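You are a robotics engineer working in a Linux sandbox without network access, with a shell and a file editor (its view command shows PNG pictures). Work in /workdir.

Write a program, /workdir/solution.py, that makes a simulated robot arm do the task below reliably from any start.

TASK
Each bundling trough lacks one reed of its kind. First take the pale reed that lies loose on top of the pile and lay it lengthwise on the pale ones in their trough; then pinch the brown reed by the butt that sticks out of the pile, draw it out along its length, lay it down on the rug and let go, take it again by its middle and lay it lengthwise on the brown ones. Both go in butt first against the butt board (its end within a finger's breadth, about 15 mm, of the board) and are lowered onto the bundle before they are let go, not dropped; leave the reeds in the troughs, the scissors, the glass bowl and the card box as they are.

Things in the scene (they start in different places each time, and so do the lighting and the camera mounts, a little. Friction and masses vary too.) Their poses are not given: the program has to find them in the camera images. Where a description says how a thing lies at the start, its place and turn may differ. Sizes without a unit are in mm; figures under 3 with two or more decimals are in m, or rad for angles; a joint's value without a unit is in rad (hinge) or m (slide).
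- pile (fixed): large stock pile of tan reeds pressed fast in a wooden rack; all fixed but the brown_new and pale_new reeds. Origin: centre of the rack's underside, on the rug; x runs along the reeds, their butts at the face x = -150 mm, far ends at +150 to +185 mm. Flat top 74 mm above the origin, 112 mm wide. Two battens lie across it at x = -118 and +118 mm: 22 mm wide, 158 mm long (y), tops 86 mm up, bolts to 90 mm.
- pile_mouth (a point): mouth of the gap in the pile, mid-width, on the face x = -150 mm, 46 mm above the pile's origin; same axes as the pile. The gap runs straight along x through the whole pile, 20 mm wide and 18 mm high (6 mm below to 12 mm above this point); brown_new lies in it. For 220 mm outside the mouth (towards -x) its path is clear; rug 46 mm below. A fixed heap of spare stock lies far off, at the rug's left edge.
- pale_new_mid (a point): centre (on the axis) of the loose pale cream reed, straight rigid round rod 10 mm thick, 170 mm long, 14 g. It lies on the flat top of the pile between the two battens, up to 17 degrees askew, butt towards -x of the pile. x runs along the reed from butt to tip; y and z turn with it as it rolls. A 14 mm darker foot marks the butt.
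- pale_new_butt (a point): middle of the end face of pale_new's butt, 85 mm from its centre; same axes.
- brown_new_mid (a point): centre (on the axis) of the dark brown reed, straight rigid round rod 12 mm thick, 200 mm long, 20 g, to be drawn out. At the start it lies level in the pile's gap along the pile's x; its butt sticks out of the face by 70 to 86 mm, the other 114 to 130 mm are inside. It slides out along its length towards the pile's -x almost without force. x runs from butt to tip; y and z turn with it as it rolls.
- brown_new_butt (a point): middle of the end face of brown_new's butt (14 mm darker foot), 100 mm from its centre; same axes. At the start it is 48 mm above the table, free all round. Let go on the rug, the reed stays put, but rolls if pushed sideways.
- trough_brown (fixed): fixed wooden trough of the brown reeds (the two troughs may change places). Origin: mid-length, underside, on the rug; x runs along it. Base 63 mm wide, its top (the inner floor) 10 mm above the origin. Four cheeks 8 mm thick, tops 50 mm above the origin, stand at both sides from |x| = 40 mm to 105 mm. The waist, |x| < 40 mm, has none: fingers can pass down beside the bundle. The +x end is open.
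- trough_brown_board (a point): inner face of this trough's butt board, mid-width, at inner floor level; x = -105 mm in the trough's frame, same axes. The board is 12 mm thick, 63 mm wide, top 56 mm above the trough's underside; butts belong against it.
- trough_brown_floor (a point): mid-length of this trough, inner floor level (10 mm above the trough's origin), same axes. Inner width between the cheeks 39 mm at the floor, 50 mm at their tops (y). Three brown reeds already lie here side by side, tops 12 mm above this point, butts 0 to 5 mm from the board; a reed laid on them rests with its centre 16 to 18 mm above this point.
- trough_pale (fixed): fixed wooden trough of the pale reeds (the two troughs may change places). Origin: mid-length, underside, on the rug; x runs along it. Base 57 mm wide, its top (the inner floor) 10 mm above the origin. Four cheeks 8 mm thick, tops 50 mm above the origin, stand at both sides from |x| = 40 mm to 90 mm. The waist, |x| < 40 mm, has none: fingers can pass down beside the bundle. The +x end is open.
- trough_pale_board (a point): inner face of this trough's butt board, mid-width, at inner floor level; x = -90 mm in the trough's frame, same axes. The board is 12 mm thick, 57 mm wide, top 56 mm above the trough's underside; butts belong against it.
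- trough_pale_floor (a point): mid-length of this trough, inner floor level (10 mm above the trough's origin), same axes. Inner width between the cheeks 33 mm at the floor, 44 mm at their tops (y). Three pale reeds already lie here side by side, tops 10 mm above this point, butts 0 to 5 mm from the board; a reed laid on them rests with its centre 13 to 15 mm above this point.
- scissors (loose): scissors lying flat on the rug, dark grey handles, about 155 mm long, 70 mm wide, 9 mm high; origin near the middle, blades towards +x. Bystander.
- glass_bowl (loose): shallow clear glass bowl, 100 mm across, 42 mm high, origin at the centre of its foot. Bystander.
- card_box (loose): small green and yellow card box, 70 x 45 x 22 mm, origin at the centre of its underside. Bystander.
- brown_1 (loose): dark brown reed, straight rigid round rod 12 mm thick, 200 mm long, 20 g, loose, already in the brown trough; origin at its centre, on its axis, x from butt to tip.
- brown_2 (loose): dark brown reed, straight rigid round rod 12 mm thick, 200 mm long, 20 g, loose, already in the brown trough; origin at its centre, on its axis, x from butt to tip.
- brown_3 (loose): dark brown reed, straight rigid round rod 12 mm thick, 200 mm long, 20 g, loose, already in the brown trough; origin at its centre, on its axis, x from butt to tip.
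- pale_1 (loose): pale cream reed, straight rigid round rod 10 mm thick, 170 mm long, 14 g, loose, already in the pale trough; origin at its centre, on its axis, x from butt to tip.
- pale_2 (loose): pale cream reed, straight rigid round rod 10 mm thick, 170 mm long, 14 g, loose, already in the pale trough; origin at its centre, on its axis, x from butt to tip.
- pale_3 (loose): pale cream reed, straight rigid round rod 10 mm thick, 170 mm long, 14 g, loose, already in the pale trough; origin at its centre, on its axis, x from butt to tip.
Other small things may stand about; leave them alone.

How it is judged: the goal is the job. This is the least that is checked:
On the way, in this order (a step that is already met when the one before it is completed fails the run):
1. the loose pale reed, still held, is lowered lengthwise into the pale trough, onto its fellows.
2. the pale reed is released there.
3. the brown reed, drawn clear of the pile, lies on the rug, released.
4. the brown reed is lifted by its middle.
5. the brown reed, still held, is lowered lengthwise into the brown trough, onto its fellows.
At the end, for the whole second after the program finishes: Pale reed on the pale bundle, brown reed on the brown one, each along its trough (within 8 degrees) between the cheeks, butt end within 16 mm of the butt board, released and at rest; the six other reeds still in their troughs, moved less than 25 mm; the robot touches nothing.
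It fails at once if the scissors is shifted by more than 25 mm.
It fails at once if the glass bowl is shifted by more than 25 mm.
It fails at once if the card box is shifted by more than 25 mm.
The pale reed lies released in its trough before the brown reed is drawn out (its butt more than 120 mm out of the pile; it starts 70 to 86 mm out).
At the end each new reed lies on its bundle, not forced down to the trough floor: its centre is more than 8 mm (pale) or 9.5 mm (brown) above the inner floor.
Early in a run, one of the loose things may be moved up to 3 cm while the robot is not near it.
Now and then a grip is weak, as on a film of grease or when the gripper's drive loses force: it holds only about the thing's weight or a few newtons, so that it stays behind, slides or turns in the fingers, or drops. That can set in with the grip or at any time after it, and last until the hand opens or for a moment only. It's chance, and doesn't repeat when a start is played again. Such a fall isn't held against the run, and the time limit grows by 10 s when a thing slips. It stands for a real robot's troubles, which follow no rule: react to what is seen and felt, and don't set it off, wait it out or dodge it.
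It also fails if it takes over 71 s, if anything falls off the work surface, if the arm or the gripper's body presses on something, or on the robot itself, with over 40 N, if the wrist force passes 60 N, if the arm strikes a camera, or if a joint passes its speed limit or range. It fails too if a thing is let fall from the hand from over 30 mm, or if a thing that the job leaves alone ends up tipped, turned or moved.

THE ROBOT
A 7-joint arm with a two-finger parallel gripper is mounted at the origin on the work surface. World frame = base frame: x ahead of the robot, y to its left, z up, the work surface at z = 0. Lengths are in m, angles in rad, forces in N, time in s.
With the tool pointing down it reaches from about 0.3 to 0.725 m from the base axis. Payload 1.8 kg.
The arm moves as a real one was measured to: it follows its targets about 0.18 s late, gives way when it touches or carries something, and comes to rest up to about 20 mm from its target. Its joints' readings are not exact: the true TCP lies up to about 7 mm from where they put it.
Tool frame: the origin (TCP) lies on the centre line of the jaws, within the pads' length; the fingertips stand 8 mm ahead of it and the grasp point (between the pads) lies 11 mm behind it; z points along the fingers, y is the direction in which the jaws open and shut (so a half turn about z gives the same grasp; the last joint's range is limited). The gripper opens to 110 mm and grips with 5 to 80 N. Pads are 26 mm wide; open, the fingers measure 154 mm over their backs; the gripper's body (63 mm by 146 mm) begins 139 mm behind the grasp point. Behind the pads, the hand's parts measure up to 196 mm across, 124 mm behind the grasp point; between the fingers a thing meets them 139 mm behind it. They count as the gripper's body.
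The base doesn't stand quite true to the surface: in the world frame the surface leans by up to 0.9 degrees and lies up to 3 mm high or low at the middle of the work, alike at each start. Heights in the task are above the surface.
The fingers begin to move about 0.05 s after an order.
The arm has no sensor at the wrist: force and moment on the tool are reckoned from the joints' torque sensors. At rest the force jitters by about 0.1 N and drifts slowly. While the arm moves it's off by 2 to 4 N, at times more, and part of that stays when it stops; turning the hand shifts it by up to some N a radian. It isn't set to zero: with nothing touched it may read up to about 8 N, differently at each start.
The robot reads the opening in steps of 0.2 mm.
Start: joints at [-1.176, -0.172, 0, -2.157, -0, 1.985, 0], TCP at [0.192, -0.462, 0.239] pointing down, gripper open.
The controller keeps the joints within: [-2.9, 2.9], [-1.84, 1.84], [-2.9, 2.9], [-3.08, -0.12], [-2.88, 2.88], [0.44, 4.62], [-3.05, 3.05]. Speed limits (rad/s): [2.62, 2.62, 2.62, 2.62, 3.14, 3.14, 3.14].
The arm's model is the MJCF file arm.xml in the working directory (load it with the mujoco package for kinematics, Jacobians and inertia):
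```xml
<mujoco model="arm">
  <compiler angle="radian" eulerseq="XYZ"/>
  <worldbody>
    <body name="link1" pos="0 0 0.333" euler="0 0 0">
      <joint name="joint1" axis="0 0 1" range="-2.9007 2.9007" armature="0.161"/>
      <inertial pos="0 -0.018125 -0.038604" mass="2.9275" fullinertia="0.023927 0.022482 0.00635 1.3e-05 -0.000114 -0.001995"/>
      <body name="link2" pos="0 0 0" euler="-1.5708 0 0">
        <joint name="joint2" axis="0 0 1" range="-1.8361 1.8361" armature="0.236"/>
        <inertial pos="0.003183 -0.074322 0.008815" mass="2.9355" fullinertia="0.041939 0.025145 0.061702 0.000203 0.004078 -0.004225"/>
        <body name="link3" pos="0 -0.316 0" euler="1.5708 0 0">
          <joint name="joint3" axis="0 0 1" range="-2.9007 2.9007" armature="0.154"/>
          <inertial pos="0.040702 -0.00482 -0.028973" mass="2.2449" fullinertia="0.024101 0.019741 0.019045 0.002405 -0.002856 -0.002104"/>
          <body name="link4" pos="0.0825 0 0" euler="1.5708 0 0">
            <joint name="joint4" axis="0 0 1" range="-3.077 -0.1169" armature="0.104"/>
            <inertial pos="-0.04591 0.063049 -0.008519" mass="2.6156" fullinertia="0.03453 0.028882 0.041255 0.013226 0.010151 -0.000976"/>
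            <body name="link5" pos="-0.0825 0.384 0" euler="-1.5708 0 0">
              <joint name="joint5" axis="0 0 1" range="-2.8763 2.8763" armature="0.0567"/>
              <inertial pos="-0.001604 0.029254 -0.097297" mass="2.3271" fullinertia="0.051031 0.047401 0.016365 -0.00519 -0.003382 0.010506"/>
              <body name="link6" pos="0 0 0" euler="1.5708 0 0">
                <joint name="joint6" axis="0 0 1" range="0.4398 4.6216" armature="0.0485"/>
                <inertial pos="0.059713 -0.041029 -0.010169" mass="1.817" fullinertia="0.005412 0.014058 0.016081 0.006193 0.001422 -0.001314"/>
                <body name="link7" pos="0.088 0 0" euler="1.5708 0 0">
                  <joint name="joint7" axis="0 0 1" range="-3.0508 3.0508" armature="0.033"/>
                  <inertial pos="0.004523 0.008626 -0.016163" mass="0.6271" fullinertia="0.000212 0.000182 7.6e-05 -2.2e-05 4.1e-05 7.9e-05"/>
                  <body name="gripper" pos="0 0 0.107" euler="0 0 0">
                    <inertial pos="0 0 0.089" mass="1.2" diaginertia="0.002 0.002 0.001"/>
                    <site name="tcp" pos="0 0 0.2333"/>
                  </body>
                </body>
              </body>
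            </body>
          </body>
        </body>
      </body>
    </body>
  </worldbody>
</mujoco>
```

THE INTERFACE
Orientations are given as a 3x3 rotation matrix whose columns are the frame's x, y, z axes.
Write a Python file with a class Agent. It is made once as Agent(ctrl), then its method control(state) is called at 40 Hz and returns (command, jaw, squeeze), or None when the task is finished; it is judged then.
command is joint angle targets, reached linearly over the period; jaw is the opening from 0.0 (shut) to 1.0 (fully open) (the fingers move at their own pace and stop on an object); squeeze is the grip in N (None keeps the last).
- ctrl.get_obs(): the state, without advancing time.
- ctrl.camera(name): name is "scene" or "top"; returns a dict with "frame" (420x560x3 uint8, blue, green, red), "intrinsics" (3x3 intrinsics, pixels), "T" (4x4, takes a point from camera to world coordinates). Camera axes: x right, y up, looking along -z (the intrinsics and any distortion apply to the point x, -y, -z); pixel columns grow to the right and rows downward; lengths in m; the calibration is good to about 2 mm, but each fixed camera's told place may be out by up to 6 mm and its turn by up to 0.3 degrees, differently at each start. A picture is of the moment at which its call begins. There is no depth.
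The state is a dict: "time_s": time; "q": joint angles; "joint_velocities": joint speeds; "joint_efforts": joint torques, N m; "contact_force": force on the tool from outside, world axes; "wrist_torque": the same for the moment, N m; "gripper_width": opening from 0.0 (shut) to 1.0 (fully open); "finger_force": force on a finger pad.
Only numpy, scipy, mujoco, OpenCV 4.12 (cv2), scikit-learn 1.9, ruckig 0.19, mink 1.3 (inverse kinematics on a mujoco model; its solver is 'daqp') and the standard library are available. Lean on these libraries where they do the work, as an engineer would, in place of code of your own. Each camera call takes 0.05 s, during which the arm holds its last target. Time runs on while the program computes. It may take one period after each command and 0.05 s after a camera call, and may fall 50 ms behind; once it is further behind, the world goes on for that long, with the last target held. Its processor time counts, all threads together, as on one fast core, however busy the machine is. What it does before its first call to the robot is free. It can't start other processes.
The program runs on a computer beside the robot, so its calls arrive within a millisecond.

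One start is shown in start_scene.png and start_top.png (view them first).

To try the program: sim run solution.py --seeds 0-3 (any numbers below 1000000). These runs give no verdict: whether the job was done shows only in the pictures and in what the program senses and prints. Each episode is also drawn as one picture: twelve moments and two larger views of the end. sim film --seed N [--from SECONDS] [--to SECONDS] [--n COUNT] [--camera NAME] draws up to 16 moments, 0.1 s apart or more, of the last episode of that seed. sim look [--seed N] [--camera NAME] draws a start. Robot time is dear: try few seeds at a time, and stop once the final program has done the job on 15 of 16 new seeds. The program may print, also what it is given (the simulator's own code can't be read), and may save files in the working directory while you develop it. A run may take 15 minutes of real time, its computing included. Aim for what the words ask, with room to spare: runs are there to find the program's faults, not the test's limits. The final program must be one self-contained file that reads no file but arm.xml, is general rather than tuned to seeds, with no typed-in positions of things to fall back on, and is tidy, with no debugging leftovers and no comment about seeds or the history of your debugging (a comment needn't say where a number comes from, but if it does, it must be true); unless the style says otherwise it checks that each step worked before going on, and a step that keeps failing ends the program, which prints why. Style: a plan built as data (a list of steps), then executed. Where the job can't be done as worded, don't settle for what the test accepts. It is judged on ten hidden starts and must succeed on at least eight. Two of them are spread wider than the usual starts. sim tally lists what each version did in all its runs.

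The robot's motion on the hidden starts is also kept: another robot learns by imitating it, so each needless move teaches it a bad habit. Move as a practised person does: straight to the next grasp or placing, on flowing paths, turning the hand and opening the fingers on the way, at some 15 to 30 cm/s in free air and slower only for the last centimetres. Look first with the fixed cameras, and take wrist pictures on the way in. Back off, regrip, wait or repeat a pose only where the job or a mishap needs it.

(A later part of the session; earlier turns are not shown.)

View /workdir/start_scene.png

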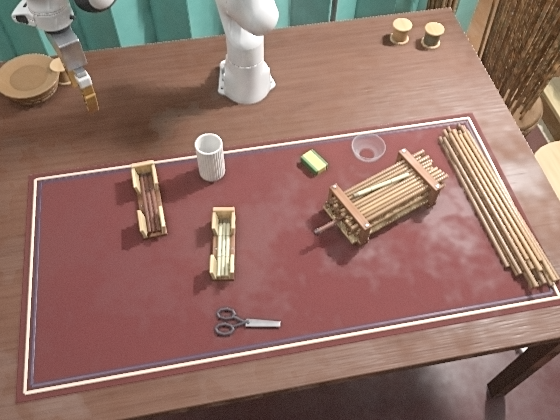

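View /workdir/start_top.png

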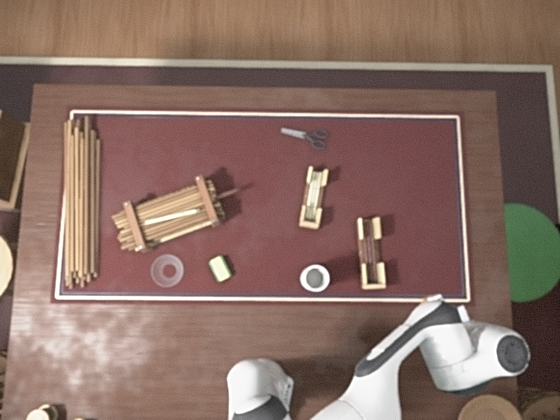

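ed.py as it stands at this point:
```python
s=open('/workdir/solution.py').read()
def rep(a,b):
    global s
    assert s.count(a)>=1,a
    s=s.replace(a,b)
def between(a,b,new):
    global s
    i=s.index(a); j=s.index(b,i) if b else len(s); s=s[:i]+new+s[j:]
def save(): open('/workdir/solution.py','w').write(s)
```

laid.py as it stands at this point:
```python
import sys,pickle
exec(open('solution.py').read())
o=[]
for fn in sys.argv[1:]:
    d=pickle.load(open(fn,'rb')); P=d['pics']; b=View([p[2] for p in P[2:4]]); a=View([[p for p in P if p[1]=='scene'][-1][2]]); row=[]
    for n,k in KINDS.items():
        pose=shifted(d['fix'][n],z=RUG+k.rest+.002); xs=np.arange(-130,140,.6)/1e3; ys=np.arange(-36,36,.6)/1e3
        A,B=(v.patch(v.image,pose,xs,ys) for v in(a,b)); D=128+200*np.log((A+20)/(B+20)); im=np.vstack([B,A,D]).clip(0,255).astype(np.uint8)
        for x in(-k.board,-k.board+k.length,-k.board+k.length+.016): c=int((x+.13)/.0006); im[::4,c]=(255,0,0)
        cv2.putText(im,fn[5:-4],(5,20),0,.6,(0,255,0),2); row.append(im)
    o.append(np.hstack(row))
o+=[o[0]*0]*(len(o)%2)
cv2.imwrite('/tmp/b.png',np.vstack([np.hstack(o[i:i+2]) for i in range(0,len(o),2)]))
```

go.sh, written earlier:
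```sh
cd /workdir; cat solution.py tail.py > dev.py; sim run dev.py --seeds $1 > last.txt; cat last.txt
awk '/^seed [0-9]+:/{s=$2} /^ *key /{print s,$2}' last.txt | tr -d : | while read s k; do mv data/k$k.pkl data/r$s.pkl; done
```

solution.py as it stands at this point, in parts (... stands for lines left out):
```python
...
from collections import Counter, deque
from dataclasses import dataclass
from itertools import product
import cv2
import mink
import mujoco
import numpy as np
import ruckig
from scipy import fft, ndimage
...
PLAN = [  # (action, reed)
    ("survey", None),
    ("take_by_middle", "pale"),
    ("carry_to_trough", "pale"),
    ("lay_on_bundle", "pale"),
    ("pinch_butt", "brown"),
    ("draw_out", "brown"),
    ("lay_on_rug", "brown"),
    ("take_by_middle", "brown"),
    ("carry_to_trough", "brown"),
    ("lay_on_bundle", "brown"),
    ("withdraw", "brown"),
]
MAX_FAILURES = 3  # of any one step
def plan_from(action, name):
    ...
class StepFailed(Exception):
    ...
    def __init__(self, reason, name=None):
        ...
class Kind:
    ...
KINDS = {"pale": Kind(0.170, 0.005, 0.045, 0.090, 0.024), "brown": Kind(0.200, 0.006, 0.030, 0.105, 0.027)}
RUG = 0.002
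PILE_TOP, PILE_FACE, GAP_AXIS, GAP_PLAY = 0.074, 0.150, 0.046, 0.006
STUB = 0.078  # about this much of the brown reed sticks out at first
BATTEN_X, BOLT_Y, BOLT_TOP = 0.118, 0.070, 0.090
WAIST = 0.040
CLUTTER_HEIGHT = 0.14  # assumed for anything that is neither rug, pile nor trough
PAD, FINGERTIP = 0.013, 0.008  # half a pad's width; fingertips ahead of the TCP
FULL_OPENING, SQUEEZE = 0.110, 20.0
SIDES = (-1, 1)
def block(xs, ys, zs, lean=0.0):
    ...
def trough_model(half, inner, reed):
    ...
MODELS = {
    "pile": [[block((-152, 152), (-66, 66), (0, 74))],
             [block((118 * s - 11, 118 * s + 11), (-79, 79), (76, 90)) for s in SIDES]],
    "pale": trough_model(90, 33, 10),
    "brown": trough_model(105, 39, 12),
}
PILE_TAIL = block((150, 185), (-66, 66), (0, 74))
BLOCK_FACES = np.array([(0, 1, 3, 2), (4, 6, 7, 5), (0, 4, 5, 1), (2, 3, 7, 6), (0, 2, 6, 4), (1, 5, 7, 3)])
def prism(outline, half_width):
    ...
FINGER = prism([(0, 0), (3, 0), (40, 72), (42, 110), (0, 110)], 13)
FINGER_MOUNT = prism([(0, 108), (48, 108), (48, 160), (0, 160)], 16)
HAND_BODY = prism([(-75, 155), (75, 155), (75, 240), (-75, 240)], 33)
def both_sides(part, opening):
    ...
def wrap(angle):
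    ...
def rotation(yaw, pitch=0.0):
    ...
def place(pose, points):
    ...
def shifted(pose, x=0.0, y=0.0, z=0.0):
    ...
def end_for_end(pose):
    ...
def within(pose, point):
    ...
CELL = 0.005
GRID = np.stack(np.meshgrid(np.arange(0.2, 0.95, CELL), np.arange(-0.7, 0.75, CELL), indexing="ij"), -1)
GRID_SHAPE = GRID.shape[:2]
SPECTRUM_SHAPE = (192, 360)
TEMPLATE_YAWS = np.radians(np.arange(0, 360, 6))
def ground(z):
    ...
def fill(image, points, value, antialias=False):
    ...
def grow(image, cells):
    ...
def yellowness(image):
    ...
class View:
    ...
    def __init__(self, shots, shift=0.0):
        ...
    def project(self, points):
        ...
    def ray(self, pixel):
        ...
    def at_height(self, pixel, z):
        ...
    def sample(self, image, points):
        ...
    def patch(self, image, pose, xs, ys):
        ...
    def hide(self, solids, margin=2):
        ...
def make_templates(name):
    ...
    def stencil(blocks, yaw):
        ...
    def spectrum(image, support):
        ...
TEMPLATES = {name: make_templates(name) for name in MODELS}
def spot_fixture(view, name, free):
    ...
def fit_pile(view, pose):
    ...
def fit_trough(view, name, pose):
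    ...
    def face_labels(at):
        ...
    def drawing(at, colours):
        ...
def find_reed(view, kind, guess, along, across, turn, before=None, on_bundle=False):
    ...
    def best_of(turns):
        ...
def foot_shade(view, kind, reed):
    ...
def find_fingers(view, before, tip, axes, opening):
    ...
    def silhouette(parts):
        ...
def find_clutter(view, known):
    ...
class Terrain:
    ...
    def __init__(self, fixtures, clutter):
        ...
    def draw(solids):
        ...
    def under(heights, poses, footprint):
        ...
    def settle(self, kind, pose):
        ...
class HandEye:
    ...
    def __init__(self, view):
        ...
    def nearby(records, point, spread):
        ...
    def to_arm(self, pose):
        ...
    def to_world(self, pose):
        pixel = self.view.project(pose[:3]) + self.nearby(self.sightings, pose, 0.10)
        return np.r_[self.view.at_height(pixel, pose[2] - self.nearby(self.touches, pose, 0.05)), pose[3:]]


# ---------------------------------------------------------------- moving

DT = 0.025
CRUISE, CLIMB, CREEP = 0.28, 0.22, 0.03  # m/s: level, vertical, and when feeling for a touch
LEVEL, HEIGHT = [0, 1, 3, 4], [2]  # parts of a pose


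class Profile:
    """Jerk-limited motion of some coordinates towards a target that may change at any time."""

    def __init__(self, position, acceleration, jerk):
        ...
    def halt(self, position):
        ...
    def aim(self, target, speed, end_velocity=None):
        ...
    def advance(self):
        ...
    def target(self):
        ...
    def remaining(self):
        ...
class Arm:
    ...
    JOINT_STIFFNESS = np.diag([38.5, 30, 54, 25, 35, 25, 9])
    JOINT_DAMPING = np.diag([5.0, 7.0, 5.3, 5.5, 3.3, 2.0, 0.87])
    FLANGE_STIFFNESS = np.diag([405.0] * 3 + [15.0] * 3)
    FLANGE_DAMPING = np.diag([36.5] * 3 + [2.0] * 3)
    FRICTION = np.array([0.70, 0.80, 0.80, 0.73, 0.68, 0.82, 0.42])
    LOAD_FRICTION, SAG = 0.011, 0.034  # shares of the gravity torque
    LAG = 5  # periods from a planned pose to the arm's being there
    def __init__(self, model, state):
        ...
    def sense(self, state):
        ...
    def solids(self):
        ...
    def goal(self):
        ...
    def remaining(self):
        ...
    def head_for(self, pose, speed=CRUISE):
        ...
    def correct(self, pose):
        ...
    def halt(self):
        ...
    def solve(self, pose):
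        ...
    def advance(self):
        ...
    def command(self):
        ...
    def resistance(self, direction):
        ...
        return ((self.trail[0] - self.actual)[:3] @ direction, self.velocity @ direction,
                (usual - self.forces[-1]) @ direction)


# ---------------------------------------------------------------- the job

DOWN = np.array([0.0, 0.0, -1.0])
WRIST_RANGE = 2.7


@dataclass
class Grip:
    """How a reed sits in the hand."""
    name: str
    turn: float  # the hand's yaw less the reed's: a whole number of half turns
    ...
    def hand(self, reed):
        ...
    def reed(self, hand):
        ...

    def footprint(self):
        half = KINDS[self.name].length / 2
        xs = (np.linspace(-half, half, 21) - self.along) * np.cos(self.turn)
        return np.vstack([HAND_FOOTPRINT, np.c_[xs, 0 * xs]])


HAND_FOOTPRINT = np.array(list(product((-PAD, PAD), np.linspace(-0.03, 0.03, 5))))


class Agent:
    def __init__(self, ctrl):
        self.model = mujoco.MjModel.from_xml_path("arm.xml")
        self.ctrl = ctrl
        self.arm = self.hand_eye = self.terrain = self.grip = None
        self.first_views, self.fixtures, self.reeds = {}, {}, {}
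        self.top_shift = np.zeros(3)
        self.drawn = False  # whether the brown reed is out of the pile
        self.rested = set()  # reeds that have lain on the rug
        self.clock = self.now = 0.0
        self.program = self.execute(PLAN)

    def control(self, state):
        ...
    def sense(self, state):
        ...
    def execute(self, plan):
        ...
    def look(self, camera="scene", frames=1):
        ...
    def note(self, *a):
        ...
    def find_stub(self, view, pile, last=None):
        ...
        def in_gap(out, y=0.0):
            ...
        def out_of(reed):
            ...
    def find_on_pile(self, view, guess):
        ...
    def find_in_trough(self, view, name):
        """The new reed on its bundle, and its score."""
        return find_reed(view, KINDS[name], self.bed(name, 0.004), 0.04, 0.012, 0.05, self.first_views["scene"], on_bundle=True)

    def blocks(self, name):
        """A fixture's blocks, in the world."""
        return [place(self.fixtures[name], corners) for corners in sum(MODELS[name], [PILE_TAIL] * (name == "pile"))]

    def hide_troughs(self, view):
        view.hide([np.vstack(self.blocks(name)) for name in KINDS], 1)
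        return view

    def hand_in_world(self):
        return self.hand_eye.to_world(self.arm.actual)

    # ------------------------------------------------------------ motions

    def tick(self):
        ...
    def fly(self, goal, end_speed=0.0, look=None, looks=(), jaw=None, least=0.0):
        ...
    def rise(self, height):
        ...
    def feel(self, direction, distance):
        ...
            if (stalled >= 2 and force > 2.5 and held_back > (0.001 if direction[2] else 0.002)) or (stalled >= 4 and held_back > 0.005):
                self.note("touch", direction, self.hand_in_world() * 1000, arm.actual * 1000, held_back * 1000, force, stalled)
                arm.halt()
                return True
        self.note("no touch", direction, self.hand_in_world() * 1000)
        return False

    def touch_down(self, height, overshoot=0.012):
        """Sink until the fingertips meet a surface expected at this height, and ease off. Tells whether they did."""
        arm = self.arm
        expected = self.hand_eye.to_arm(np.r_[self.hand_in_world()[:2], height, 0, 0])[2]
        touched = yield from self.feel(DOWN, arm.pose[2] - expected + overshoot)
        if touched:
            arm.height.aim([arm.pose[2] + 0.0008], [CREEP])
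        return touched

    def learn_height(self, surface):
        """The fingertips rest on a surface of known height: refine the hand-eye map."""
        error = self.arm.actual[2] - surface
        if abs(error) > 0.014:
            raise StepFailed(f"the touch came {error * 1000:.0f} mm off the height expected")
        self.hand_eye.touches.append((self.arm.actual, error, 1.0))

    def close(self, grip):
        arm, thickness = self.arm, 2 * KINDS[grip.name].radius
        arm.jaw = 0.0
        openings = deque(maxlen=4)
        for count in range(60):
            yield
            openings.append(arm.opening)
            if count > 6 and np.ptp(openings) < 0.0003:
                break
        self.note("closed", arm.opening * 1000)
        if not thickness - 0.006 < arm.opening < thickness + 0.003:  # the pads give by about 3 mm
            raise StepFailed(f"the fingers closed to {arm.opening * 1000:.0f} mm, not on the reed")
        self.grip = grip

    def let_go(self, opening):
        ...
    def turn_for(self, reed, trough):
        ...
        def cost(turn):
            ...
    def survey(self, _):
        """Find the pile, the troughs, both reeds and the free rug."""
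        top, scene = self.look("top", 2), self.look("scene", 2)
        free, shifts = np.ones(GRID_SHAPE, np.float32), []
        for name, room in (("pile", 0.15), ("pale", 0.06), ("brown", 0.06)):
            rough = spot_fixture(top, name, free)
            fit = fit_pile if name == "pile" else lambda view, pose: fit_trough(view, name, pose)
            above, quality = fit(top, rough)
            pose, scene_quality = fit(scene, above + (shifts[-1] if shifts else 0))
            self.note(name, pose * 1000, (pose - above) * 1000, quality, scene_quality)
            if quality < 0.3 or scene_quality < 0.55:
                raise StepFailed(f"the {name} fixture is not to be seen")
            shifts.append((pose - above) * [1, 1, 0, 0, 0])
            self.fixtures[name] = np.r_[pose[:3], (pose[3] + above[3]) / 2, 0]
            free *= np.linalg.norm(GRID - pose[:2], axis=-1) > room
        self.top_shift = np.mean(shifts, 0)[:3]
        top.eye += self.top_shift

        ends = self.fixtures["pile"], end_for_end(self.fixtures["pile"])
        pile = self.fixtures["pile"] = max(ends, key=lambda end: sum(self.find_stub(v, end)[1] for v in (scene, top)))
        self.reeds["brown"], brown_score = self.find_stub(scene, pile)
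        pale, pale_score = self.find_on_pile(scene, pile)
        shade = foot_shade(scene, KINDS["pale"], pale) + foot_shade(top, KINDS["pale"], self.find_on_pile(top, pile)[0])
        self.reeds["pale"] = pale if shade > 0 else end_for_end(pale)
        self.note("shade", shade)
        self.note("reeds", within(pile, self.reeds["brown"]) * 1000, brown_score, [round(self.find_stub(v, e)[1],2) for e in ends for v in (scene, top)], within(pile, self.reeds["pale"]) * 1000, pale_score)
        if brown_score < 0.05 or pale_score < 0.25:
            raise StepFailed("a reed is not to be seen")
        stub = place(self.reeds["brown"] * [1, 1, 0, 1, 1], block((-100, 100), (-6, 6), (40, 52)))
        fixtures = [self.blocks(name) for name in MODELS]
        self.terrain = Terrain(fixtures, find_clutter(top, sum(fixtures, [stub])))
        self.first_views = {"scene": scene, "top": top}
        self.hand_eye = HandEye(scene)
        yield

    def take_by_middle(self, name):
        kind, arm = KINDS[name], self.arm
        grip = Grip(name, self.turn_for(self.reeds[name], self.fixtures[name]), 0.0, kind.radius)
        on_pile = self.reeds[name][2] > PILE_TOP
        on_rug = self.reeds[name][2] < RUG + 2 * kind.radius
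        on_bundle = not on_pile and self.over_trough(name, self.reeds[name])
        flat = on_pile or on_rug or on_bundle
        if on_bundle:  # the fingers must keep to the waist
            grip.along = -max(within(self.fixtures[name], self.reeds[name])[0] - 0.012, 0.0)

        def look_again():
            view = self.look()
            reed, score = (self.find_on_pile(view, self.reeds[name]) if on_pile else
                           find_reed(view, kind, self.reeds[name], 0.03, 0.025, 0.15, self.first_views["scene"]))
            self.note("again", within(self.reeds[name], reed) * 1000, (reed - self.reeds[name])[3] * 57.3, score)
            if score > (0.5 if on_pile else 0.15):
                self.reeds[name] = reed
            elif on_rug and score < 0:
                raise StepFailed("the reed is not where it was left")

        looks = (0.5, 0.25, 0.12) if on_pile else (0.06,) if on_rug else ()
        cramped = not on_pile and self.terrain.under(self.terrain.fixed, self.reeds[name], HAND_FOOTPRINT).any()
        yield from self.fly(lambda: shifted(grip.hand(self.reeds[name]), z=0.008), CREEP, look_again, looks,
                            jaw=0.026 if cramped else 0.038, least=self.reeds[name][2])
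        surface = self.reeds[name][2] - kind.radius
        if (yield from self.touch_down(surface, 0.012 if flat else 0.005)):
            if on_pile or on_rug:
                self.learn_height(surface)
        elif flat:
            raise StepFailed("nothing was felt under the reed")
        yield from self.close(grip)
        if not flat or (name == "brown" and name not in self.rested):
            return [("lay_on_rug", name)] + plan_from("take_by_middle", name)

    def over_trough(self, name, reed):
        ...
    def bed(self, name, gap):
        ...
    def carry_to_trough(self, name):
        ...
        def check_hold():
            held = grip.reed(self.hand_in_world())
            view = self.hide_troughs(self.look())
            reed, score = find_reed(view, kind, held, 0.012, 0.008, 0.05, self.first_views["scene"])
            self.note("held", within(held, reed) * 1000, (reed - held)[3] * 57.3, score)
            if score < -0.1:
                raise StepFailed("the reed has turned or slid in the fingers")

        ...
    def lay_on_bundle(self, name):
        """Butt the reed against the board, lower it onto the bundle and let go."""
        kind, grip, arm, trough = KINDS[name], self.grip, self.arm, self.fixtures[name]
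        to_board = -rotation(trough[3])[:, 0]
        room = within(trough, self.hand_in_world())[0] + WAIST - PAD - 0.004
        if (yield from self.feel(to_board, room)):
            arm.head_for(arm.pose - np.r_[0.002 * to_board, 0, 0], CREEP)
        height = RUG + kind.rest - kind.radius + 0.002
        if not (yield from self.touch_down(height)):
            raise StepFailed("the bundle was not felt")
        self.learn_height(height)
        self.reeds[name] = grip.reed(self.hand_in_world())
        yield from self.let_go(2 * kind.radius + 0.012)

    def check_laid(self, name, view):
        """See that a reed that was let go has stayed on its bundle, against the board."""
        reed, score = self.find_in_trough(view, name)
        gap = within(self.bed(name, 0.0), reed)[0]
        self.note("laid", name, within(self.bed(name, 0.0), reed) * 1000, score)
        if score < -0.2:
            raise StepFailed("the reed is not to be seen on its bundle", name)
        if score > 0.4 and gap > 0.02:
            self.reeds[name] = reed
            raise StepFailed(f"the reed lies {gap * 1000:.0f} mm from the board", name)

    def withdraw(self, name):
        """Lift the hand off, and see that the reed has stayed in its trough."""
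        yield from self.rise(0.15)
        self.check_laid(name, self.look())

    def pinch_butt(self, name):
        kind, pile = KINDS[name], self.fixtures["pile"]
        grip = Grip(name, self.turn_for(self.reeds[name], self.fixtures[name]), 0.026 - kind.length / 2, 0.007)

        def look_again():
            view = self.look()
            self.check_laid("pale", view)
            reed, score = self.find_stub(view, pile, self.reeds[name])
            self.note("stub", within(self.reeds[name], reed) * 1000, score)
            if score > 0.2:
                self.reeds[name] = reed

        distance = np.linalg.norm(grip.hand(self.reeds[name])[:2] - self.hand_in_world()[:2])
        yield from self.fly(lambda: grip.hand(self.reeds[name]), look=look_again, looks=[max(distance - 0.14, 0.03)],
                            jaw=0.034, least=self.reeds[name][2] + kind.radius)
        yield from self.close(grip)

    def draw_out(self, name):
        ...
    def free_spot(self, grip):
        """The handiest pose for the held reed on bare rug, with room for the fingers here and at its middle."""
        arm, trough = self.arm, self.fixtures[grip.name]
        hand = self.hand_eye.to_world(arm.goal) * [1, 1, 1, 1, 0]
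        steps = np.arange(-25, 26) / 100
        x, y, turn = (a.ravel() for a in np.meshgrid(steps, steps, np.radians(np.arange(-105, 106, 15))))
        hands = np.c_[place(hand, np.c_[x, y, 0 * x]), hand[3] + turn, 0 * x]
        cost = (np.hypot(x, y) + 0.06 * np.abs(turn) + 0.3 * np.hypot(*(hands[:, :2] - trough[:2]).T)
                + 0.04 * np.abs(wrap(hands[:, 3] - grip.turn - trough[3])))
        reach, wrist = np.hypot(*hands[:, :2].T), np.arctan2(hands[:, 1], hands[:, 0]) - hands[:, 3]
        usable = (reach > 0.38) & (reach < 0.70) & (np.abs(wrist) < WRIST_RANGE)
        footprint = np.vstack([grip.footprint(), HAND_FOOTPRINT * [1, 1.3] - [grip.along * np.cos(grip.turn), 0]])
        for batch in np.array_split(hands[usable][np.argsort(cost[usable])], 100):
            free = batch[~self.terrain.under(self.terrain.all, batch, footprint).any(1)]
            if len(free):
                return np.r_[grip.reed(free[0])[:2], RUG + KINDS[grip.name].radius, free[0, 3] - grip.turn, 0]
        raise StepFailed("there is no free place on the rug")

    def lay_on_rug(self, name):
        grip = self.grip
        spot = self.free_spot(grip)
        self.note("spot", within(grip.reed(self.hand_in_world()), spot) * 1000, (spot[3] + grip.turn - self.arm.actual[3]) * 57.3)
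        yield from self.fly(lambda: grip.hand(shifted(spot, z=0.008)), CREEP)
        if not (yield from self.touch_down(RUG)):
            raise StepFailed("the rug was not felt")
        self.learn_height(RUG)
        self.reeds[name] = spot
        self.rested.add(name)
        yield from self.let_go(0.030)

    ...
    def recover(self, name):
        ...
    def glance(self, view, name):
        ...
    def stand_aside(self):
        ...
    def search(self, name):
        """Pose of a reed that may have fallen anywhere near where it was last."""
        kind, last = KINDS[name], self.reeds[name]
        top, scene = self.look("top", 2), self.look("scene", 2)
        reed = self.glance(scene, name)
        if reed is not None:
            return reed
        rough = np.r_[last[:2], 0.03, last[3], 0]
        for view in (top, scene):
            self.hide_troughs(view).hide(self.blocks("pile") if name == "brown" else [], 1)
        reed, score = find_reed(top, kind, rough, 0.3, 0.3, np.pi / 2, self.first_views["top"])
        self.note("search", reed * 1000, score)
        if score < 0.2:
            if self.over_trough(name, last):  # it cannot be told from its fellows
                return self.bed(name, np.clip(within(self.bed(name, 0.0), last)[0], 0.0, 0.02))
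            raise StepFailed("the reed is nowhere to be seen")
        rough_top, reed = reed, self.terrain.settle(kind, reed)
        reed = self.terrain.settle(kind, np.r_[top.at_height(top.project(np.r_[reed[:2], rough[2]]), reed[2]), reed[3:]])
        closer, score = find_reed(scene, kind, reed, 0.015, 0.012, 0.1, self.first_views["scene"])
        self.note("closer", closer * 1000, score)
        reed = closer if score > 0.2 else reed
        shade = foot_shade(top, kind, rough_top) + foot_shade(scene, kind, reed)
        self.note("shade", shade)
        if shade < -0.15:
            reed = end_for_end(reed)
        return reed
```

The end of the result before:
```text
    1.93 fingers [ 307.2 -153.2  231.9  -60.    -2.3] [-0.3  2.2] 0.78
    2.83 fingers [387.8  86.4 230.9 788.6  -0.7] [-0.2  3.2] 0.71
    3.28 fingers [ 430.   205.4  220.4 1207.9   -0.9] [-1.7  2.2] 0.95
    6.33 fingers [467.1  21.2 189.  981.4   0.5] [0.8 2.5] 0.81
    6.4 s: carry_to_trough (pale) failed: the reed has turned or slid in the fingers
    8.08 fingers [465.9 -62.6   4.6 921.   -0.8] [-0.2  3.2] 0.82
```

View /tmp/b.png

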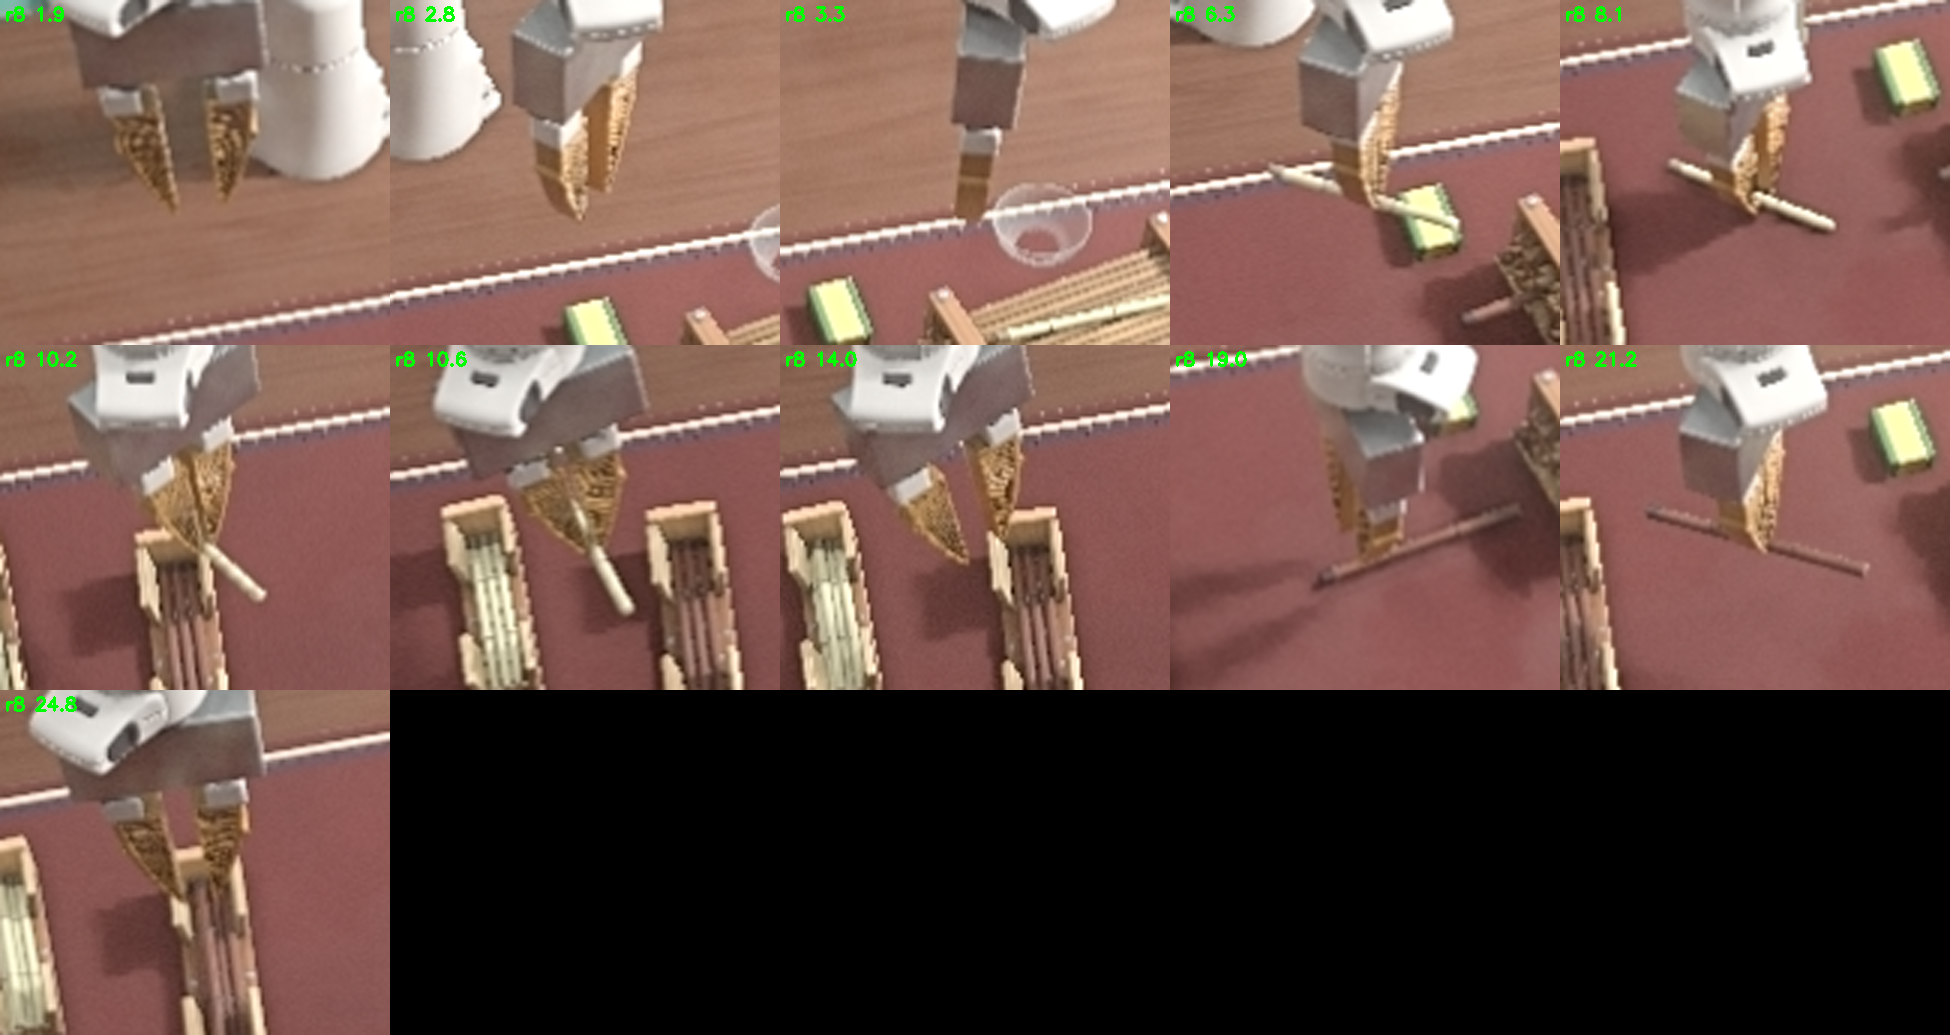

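```bash
cd /workdir; python - <<'E'
from ed import *
between("    def hide_troughs","    def hand_in_world",'''    def hide_fixtures(self, view, names):
        view.hide([np.vstack(self.blocks(name)) for name in names], 1)

''')
rep("            view = self.hide_troughs(self.look())\n","            view = self.look()\n            view.visible = view.visible * self.bare_rug\n")
rep("""self.hide_troughs(view).hide(self.blocks("pile") if name == "brown" else [], 1)""","""self.hide_fixtures(view, MODELS if name == "brown" else [name])  # where the reed would not stand out""")
rep("""        self.first_views = {"scene": scene, "top": top}
""","""        unred = cv2.GaussianBlur(scene.unred, (0, 0), 0.7)
        rug = np.median(scene.sample(unred, ground(RUG))[self.terrain.all == 0])
        self.hide_fixtures(scene, MODELS)
        self.bare_rug = scene.visible * (1 - grow(np.uint8(unred > rug + 0.08), 3))  # in the scene picture
        self.first_views = {"scene": scene, "top": top}
""")
rep("self.arm = self.hand_eye = self.terrain = self.grip = None","self.arm = self.hand_eye = self.terrain = self.bare_rug = self.grip = None")
save()
E
cat > inject.py <<'E'

_B = Agent
class Agent(_B):
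    t0 = None
    def control(s, st):
        r = _B.control(s, st)
        if r is None: return r
        k = int(abs(s.pics[0][2]['T'][0, 3]) * 1e7) % 100000; g = s.grip; p = s.arm.actual
        if g and s.t0 is None:
            br = g.name == 'brown'
            if {70606: not br and p[1] < .05, 42446: not br and p[1] < -.27, 17023: br and s.drawn and p[1] < -.17,
                86646: br and within(s.fixtures['pile'], p)[0] < -.26, 40861: br and 'brown' in s.rested and p[1] < -.19 and p[2] < .05}.get(k):
                s.t0 = s.now; s.note('INJECTED DROP')
        if s.t0 and s.now < s.t0 + .25: return r[0], .2, r[2]
        return r
E
sed 's/tail.py >/tail.py inject.py >/' go.sh > goi.sh; sh goi.sh 5,11,3,2,10 | grep -v -E "^ +[0-9.]+ (fingers|pile|pale|brown|reeds)" | awk '/^seed/{p=0;print} /peaks/{print} /INJ/{p=1} p'
```

```text
seed 5: ran (25.75 s, 0.3 s of it while the program computed)
  peaks (forces smoothed over 0.04 s; joint_speed as a share of its limit): {'wrist_N': 8.29, 'joint_speed': 0.34}
    6.65 INJECTED DROP
    7.1 s: carry_to_trough (pale) failed: the reed has left the fingers
    8.12 glance [np.float32(-0.63), np.float32(-0.49), np.float32(1.11)]
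    8.12 found [540.3 -41.9   7.  556.4   0. ]
    8.72 again [ 6.  -1.4  0. ] 1.15 1.03
    9.65 touch [ 0.  0. -1.] [546.  -39.    2.  577.8  -0. ] [550.5 -37.1   3.1 577.8  -0. ] 1.59 7.43 2
    9.93 closed 7.11
    10.75 held [ 4.  -0.1  0. ] -1.72 0.35
    12.12 touch [-1.   0.2  0. ] [ 537.8 -236.2   31.  -177.9   -6.5] [ 542.2 -234.1   32.1 -177.9   -6.5] 2.36 4.06 5
    12.60 touch [ 0.  0. -1.] [ 539.9 -237.1   23.7 -177.7   -5.5] [ 544.3 -234.9   24.9 -177.7   -5.5] 1.15 6.51 3
    14.03 laid pale [-4.   4.4  0. ] 0.71
    14.03 stub [ 0. -0.  0.] 0.28
    15.40 closed 9.14
    15.40 draw 0.12 False
    16.55 spot [-16.1  -1.6 -39.7] -0.01
    17.48 touch [ 0.  0. -1.] [ 589.5   -9.6    1.8 1756.9   -0.4] [ 593.4   -7.6    3.  1756.9   -0.4] 1.54 5.36 3
    18.25 again [2.  1.5 0. ] -1.15 0.63
    19.20 touch [ 0.  0. -1.] [ 574.    65.6    1.7 1737.8   -0.2] [ 580.1   67.8    2.8 1737.8   -0.2] 1.12 6.62 3
    19.45 closed 9.14
    20.73 held [ 2.1  2.9 -0. ] -2.29 0.34
    21.40 held [0.6 7.5 0. ] -4.58 0.28
    22.82 touch [-1.  -0.1  0. ] [ 518.2 -425.    32.9  138.7   -5.4] [ 521.1 -423.7   34.4  138.7   -5.4] 2.42 3.79 3
    23.27 touch [ 0.  0. -1.] [ 520.1 -425.9   27.   138.6   -3.8] [ 523.  -424.7   28.5  138.6   -3.8] 1.72 6.1 4
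    24.45 laid brown [ 4.1 -6.   0. ] 0.92
    24.4 s: both reeds are in their troughs
    key 70606 slow [(0.0, 0.74), (8.1, 0.07)]
seed 11: ran (30.62 s, 0.49 s of it while the program computed)
  peaks (forces smoothed over 0.04 s; joint_speed as a share of its limit): {'wrist_N': 9.39, 'joint_speed': 0.44}
    6.18 INJECTED DROP
    6.53 held [ 0.6 -7.5 -0. ] 4.58 0.0
    6.6 s: carry_to_trough (pale) failed: the reed has left the fingers
    7.91 glance [np.float32(-0.37), np.float32(-0.14)]
    9.78 glance [np.float32(-0.39), np.float32(-0.71)]
    9.78 search [ 486.4 -349.3   30.   104.7    0. ] 0.63
    9.78 closer [ 487.1 -350.3   27.   114.7    0. ] 1.1
    9.78 shade 0.73
    9.78 found [ 487.1 -350.3   27.   114.7    0. ]
    11.84 touch [ 0.  0. -1.] [ 488.9 -350.2   24.7  113.9   -1.9] [ 498.2 -347.6   25.9  113.9   -1.9] 1.36 8.34 3
    12.07 closed 7.11
    12.07 spot [  0.1 109.9 -23.1] 0.0
    13.94 touch [ 0.  0. -1.] [ 476.6 -241.1    3.2  114.4    0.3] [ 485.3 -239.3    4.5  114.4    0.3] 1.56 5.35 4
    14.17 again [ 2.  -0.1  0. ] -1.72 0.53
    15.07 touch [ 0.  0. -1.] [ 478.8 -241.     1.7   85.2   -1.4] [ 488.2 -238.1    4.1   85.2   -1.4] 1.06 6.32 2
    15.32 closed 7.11
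    16.32 held [ 0.6 -7.5 -0. ] 4.58 0.0
    17.62 touch [-1. -0.  0.] [ 488.2 -455.3   30.2   27.8   -4.3] [ 497.4 -451.9   32.4   27.8   -4.3] 2.67 7.14 4
    18.04 touch [ 0.  0. -1.] [ 490.2 -456.2   25.2   29.4   -3.8] [ 499.4 -452.8   27.4   29.4   -3.8] 1.88 2.63 3
    19.44 laid pale [0.1 6.  0. ] 0.69
    19.44 stub [-0. -0.  0.] 0.37
    20.92 closed 7.95
    20.92 draw 0.11 False
    22.04 spot [-18.    0.4 -40.1] 0.03
    22.97 touch [ 0.  0. -1.] [ 449.7 -204.4    1.5 1523.2   -0.1] [ 458.7 -202.     3.9 1523.2   -0.1] 1.33 7.99 3
    23.72 again [2.  1.5 0. ] -0.57 0.71
    24.72 touch [ 0.  0. -1.] [ 452.  -127.5    1.3 1514.3   -0.3] [ 463.5 -124.9    3.4 1514.3   -0.3] 1.44 5.91 3
    24.97 closed 7.95
    25.89 held [8.4 7.1 0. ] -2.87 0.34
    27.59 touch [-1.  -0.1  0. ] [ 494.8 -334.5   33.3  118.9   -7. ] [ 504.5 -331.8   35.9  118.9   -7. ] 3.94 2.93 7
    28.12 touch [ 0.  0. -1.] [ 496.5 -334.7   24.5  119.    -4.3] [ 506.2 -332.    27.1  119.    -4.3] 1.04 4.56 4
    29.32 laid brown [2.2 7.5 0. ] 0.82
    29.3 s: both reeds are in their troughs
    key 42446 slow [(0.0, 0.66), (7.9, 0.09), (9.6, 0.54)]
seed 3: ran (28.42 s, 0.53 s of it while the program computed)
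  peaks (forces smoothed over 0.04 s; joint_speed as a share of its limit): {'wrist_N': 9.14, 'joint_speed': 0.41}
    13.06 INJECTED DROP
    13.5 s: lay_on_rug (brown) failed: the reed has left the fingers
    14.91 glance [np.float32(-0.33)]
    16.81 glance [np.float32(-0.45)]
    16.81 search [ 540.8 -146.8   30.   579.2    0. ] 0.28
    16.81 closer [ 536.6 -153.5   23.9  549.2 -178.1] 0.46
    16.81 shade 0.62
    16.81 found [ 536.6 -153.5   23.9  549.2 -178.1]
    19.50 no touch [ 0.  0. -1.] [ 536.4 -153.6   13.4  548.7 -178. ]
    19.75 closed 9.82
    19.75 spot [-41.5 -41.7  -3.5] -0.36
    21.65 touch [ 0.  0. -1.] [ 523.4 -210.     1.6  547.1   -1.2] [ 525.  -211.4    4.   547.1   -1.2] 1.73 7.34 3
    21.88 again [ 6.  -1.4  0. ] 0.57 0.41
    22.77 touch [ 0.  0. -1.] [ 528.9 -207.     1.7  562.2   -0.1] [ 530.1 -208.3    3.8  562.2   -0.1] 1.18 8.4 2
    23.00 closed 9.14
    23.98 held [ 0.6 -7.5  0. ] 4.58 0.0
    25.35 touch [-1.  -0.2  0. ] [ 517.4 -122.9   33.2  180.4   -7.2] [ 518.1 -124.1   35.1  180.4   -7.2] 3.32 2.69 6
    25.93 touch [ 0.  0. -1.] [ 519.9 -123.2   23.6  180.    -5.9] [ 520.6 -124.3   25.5  180.    -5.9] 1.78 4.49 4
    27.12 laid brown [ 3.9 -6.   0. ] 0.89
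    27.1 s: both reeds are in their troughs
    key 17023 slow [(0.0, 0.72), (16.6, 0.76)]
seed 2: ran (24.48 s, 0.28 s of it while the program computed)
  peaks (forces smoothed over 0.04 s; joint_speed as a share of its limit): {'wrist_N': 8.33, 'joint_speed': 0.36}
    12.01 INJECTED DROP
    12.4 s: draw_out (brown) failed: the reed has left the fingers
    13.48 glance [np.float32(0.6)]
    13.48 found [ 558.8  132.9   42.9 1426.8 -110.9]
    14.13 laid pale [4.  4.5 0. ] 0.72
    14.13 stub [0.6 1.5 0.1] 0.58
    14.81 closed 7.95
    14.81 draw 0.05 False
    15.53 spot [-19.5   0.2 -41.2] -0.02
    16.46 touch [ 0.  0. -1.] [ 534.6  -20.4    1.7 1426.8   -0.4] [ 542.1  -27.7    2.9 1426.8   -0.4] 1.48 3.71 3
    17.23 again [ 0. -3.  0.] 0.0 0.74
    18.21 touch [ 0.  0. -1.] [ 547.9   53.     1.4 1427.9   -0.3] [ 555.3   45.8    2.4 1427.9   -0.3] 1.6 7.43 2
    18.46 closed 7.95
    19.58 held [ 4.1  2.9 -0. ] -1.72 0.27
    20.08 held [ 2.3  7.4 -0. ] -2.29 0.38
    21.51 touch [-1.  -0.1  0. ] [ 531.2 -350.3   32.9   53.5   -6.8] [ 535.5 -358.3   34.    53.5   -6.8] 2.41 2.83 4
    21.98 touch [ 0.  0. -1.] [ 532.9 -350.8   26.1   53.6   -4.3] [ 537.3 -358.9   27.2   53.6   -4.3] 1.56 4.06 4
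    23.18 laid brown [12.  6.  0.] 0.77
    23.2 s: both reeds are in their troughs
    key 86646 slow [(0.0, 0.66)]
seed 10: ran (28.63 s, 0.26 s of it while the program computed)
  peaks (forces smoothed over 0.04 s; joint_speed as a share of its limit): {'wrist_N': 7.76, 'joint_speed': 0.39}
    19.01 INJECTED DROP
    19.5 s: lay_on_bundle (brown) failed: the reed has left the fingers
    20.53 glance [np.float32(0.86)]
    20.53 found [ 522.2 -204.5   29.   160.6    0. ]
    22.11 no touch [ 0.  0. -1.] [ 523.3 -202.3   17.4  162.6   -3. ]
    22.1 s: take_by_middle (brown) failed: nothing was felt under the reed
    23.13 glance [np.float32(0.79)]
    23.13 found [ 516.1 -204.    29.   150.6    0. ]
    24.71 no touch [ 0.  0. -1.] [ 516.2 -202.5   16.1  151.5   -1. ]
    24.7 s: take_by_middle (brown) failed: nothing was felt under the reed
    25.73 glance [np.float32(0.76)]
    25.73 found [ 516.1 -204.    29.   150.6    0. ]
    27.13 touch [ 0.  0. -1.] [ 515.5 -203.5   17.1  150.4    1.3] [ 516.2 -211.7   18.9  150.4    1.3] 1.71 5.44 2
    27.33 closed 20.98
    27.3 s: take_by_middle (brown) failed: the fingers closed to 21 mm, not on the reed
    giving up: take_by_middle has failed 3 times
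    key 40861 slow [(0.0, 0.54), (2.9, 0.06)]
seed 2 drawn, picture: /workdir/pics/film_42_2.png
seed 3 drawn, picture: /workdir/pics/film_42_3.png
seed 5 drawn, picture: /workdir/pics/film_42_5.png
seed 10 drawn, picture: /workdir/pics/film_42_10.png
seed 11 drawn, picture: /workdir/pics/film_42_11.png
```

```bash
cd /workdir; python - <<'E'
from ed import *
between("        surface = self.reeds[name][2] - kind.radius","        yield from self.close(grip)\n        if not flat",'''        surface = self.reeds[name][2] - kind.radius
        if on_pile or on_rug:
            yield from self.touch_down(surface)
        else:  # no firm ground: feeling for it could wedge the fingertips between other reeds
            yield from self.feel(DOWN, arm.pose[2] - self.height_for(surface + 0.002 * on_bundle))
''')
rep("        flat = on_pile or on_rug or on_bundle\n","")
rep("if not flat or (name == \"brown\" and name not in self.rested):","if not (on_pile or on_rug or on_bundle) or (name == \"brown\" and name not in self.rested):  # lay it flat first")
between("    def touch_down","    def close(self",'''    def height_for(self, z):
        """What the joint readings give for a height in the world, where the hand is now."""
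        return self.hand_eye.to_arm(np.r_[self.hand_in_world()[:2], z, 0, 0])[2]

    def touch_down(self, surface):
        """Sink until the fingertips meet a surface of known height, learn from it, and ease off."""
        arm = self.arm
        if not (yield from self.feel(DOWN, arm.pose[2] - self.height_for(surface) + 0.012)):
            raise StepFailed("nothing was felt underneath")
        error = arm.actual[2] - surface
        if abs(error) > 0.014:
            raise StepFailed(f"the touch came {error * 1000:.0f} mm off the height expected")
        self.hand_eye.touches.append((arm.actual, error, 1.0))
        arm.height.aim([arm.pose[2] + 0.0008], [CREEP])

''')
between("        height = RUG + kind.rest - kind.radius + 0.002","        self.reeds[name] = grip.reed(self.hand_in_world())\n        yield from self.let_go(2","        yield from self.touch_down(RUG + kind.rest - kind.radius + 0.002)\n")
between("        if not (yield from self.touch_down(RUG))","        self.reeds[name] = spot","        yield from self.touch_down(RUG)\n")
rep("""        def look_again():
            view = self.look()
            self.check_laid("pale", view)
            reed, score = self.find_stub(view, pile, self.reeds[name])
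            self.note("stub", within(self.reeds[name], reed) * 1000, score)
            if score > 0.2:
                self.reeds[name] = reed

""","""        reed, score = self.find_stub(self.look(), self.fixtures["pile"], self.reeds[name])
        self.note("stub", within(self.reeds[name], reed) * 1000, score)
        if score > 0.2:
            self.reeds[name] = reed
""")
between("    def pinch_butt","        reed, score = self.find_stub(self.look()",'''    def pinch_butt(self, name):
        """Pinch the brown reed near its butt. On the way there, see that the pale one has stayed in its trough."""
        kind = KINDS[name]
''')
between("        distance = np.linalg.norm(grip.hand(self.reeds[name])","        yield from self.close(grip)\n\n    def draw_out",'''        grip = Grip(name, self.turn_for(self.reeds[name], self.fixtures[name]), 0.026 - kind.length / 2, 0.007)
        hand = grip.hand(self.reeds[name])
        distance = np.linalg.norm(hand[:2] - self.hand_in_world()[:2])
        yield from self.fly(lambda: hand, look=lambda: self.check_laid("pale"), looks=[max(distance - 0.14, 0.03)],
                            jaw=0.034, least=RUG + GAP_AXIS + kind.radius)
''')
rep("def check_laid(self, name, view):","def check_laid(self, name):")
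rep("reed, score = self.find_in_trough(view, name)\n        gap","reed, score = self.find_in_trough(self.look(), name)\n        gap")
rep("self.check_laid(name, self.look())","self.check_laid(name)")
rep("""mm from the board", name)
""","""mm from the board", name)
        print(f"{self.now:.1f} s: the {name} reed is laid; " + (
            f"it is seen on its bundle, roughly {max(gap, 0) * 1000:.0f} mm from the board" if score > 0.4 else "it is partly hidden"))
""")
rep("""        reach, wrist = np.hypot(*hands[:, :2].T), np.arctan2(hands[:, 1], hands[:, 0]) - hands[:, 3]
        usable = (reach > 0.38) & (reach < 0.70) & (np.abs(wrist) < WRIST_RANGE)
        footprint = np.vstack([grip.footprint(), HAND_FOOTPRINT * [1, 1.3] - [grip.along * np.cos(grip.turn), 0]])
""","""        to_middle = -grip.along * np.cos(grip.turn)
        usable = np.abs(np.arctan2(hands[:, 1], hands[:, 0]) - hands[:, 3]) < WRIST_RANGE
        for along in (0.0, to_middle):
            reach = np.hypot(hands[:, 0] + along * np.cos(hands[:, 3]), hands[:, 1] + along * np.sin(hands[:, 3]))
            usable &= (reach > 0.38) & (reach < 0.71)
        footprint = np.vstack([grip.footprint(), HAND_FOOTPRINT * [1, 1.3] + [to_middle, 0]])
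""")
rep("CRUISE, CLIMB, CREEP = 0.28, 0.22, 0.03","CRUISE, CLIMB, CREEP = 0.26, 0.20, 0.03")
rep('''

HAND_FOOTPRINT = np.array(list(product((-PAD, PAD), np.linspace(-0.03, 0.03, 5))))

''','''
''')
rep("WRIST_RANGE = 2.7\n","WRIST_RANGE = 2.7  # of the last joint, as far as it is used\nHAND_FOOTPRINT = np.array(list(product((-PAD, PAD), np.linspace(-0.03, 0.03, 5))))\n")
save()
E
sed -i "s/70606: not br and p\[1\] < .05/70606: not br and p[1] < -.22 and p[2] < .036/" inject.py
sh goi.sh 10,5 | grep -v -E "^ +[0-9.]+ (fingers|pile|pale|brown|reeds)" | awk '/^seed/{p=0;print} /peaks/{print} /INJ/{p=1} p'; python laid.py data/r10.pkl data/r5.pkl
```

View /tmp/b.png

```text
seed 10: ran (27.5 s, 0.35 s of it while the program computed)
  peaks (forces smoothed over 0.04 s; joint_speed as a share of its limit): {'wrist_N': 8.39, 'joint_speed': 0.36}
    19.48 INJECTED DROP
    20.0 s: lay_on_bundle (brown) failed: the reed has left the fingers
    21.12 glance [np.float32(0.86)]
    21.12 found [ 518.2 -205.2   29.   160.6    0. ]
    22.25 no touch [ 0.  0. -1.] [ 518.8 -203.9   24.9  162.1   -0.1]
    22.48 closed 9.14
    23.12 held [ 0.6 -7.5 -0. ] 4.58 0.0
    24.48 touch [-1.  -0.2  0. ] [ 509.7 -213.5   33.   169.9   -6.1] [ 510.5 -221.8   34.8  169.9   -6.1] 2.46 2.95 4
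    24.98 touch [ 0.  0. -1.] [ 512.  -214.4   25.6  169.9   -5.3] [ 512.8 -222.8   27.4  169.9   -5.3] 1.8 3.35 4
    26.20 laid brown [ 3.9 -6.   0. ] 0.94
    26.2 s: the brown reed is laid; it is seen on its bundle, roughly 4 mm from the board
    26.2 s: both reeds are in their troughs
    key 40861 slow [(0.0, 0.72), (2.1, 0.06)]
seed 5: ran (26.7 s, 0.28 s of it while the program computed)
  peaks (forces smoothed over 0.04 s; joint_speed as a share of its limit): {'wrist_N': 9.09, 'joint_speed': 0.32}
    8.18 INJECTED DROP
    8.6 s: lay_on_bundle (pale) failed: the reed has left the fingers
    9.72 glance [np.float32(-0.65), np.float32(0.74)]
    9.72 found [ 540.7 -241.9   26.  -177.5    0. ]
    10.88 no touch [ 0.  0. -1.] [ 541.2 -242.1   23.3 -176.5   -1.2]
    11.10 closed 7.11
    11.78 held [ 0.6 -7.5  0. ] 4.58 0.0
    12.95 touch [-1.   0.2  0. ] [ 536.7 -237.2   30.6 -179.4   -7.6] [ 538.8 -234.2   31.4 -179.4   -7.6] 2.23 2.75 5
    13.43 touch [ 0.  0. -1.] [ 539.5 -238.4   24.1 -179.1   -8.8] [ 541.6 -235.4   24.9 -179.1   -8.8] 1.88 4.19 4
    13.62 stub [ 0. -0.  0.] 0.28
    14.88 laid pale [ 6.  -4.5  0. ] 0.74
    14.9 s: the pale reed is laid; it is seen on its bundle, roughly 6 mm from the board
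    16.30 closed 9.14
    16.30 draw 0.12 False
    17.45 spot [-16.   -1.7 -39.4] -0.0
    18.38 touch [ 0.  0. -1.] [ 589.1   -9.1    1.5 1756.9   -0.4] [ 592.3   -7.     3.1 1756.9   -0.4] 1.38 6.58 4
    19.15 again [0.  1.5 0. ] -1.15 0.63
    20.10 touch [ 0.  0. -1.] [ 573.9   64.1    1.7 1737.7   -0.2] [ 579.9   66.6    2.8 1737.7   -0.2] 1.1 5.55 3
    20.35 closed 9.14
    21.62 held [ 2.1  3.  -0. ] -1.15 0.35
    22.38 held [ 0.5  7.5 -0. ] -4.01 0.3
    23.75 touch [-1.  -0.1  0. ] [ 519.9 -424.5   32.5  138.7   -5.2] [ 521.9 -423.3   34.   138.7   -5.2] 2.65 3.06 3
    24.18 touch [ 0.  0. -1.] [ 521.7 -425.3   26.6  139.1   -3.5] [ 523.7 -424.2   28.2  139.1   -3.5] 1.05 3.16 3
    25.40 laid brown [ 4.  -4.5  0. ] 0.91
    25.4 s: the brown reed is laid; it is seen on its bundle, roughly 4 mm from the board
    25.4 s: both reeds are in their troughs
    key 70606 slow [(0.0, 0.65), (2.1, 0.07), (9.7, 0.07), (14.8, 0.06)]
seed 5 drawn, picture: /workdir/pics/film_44_5.png
seed 10 drawn, picture: /workdir/pics/film_44_10.png
```

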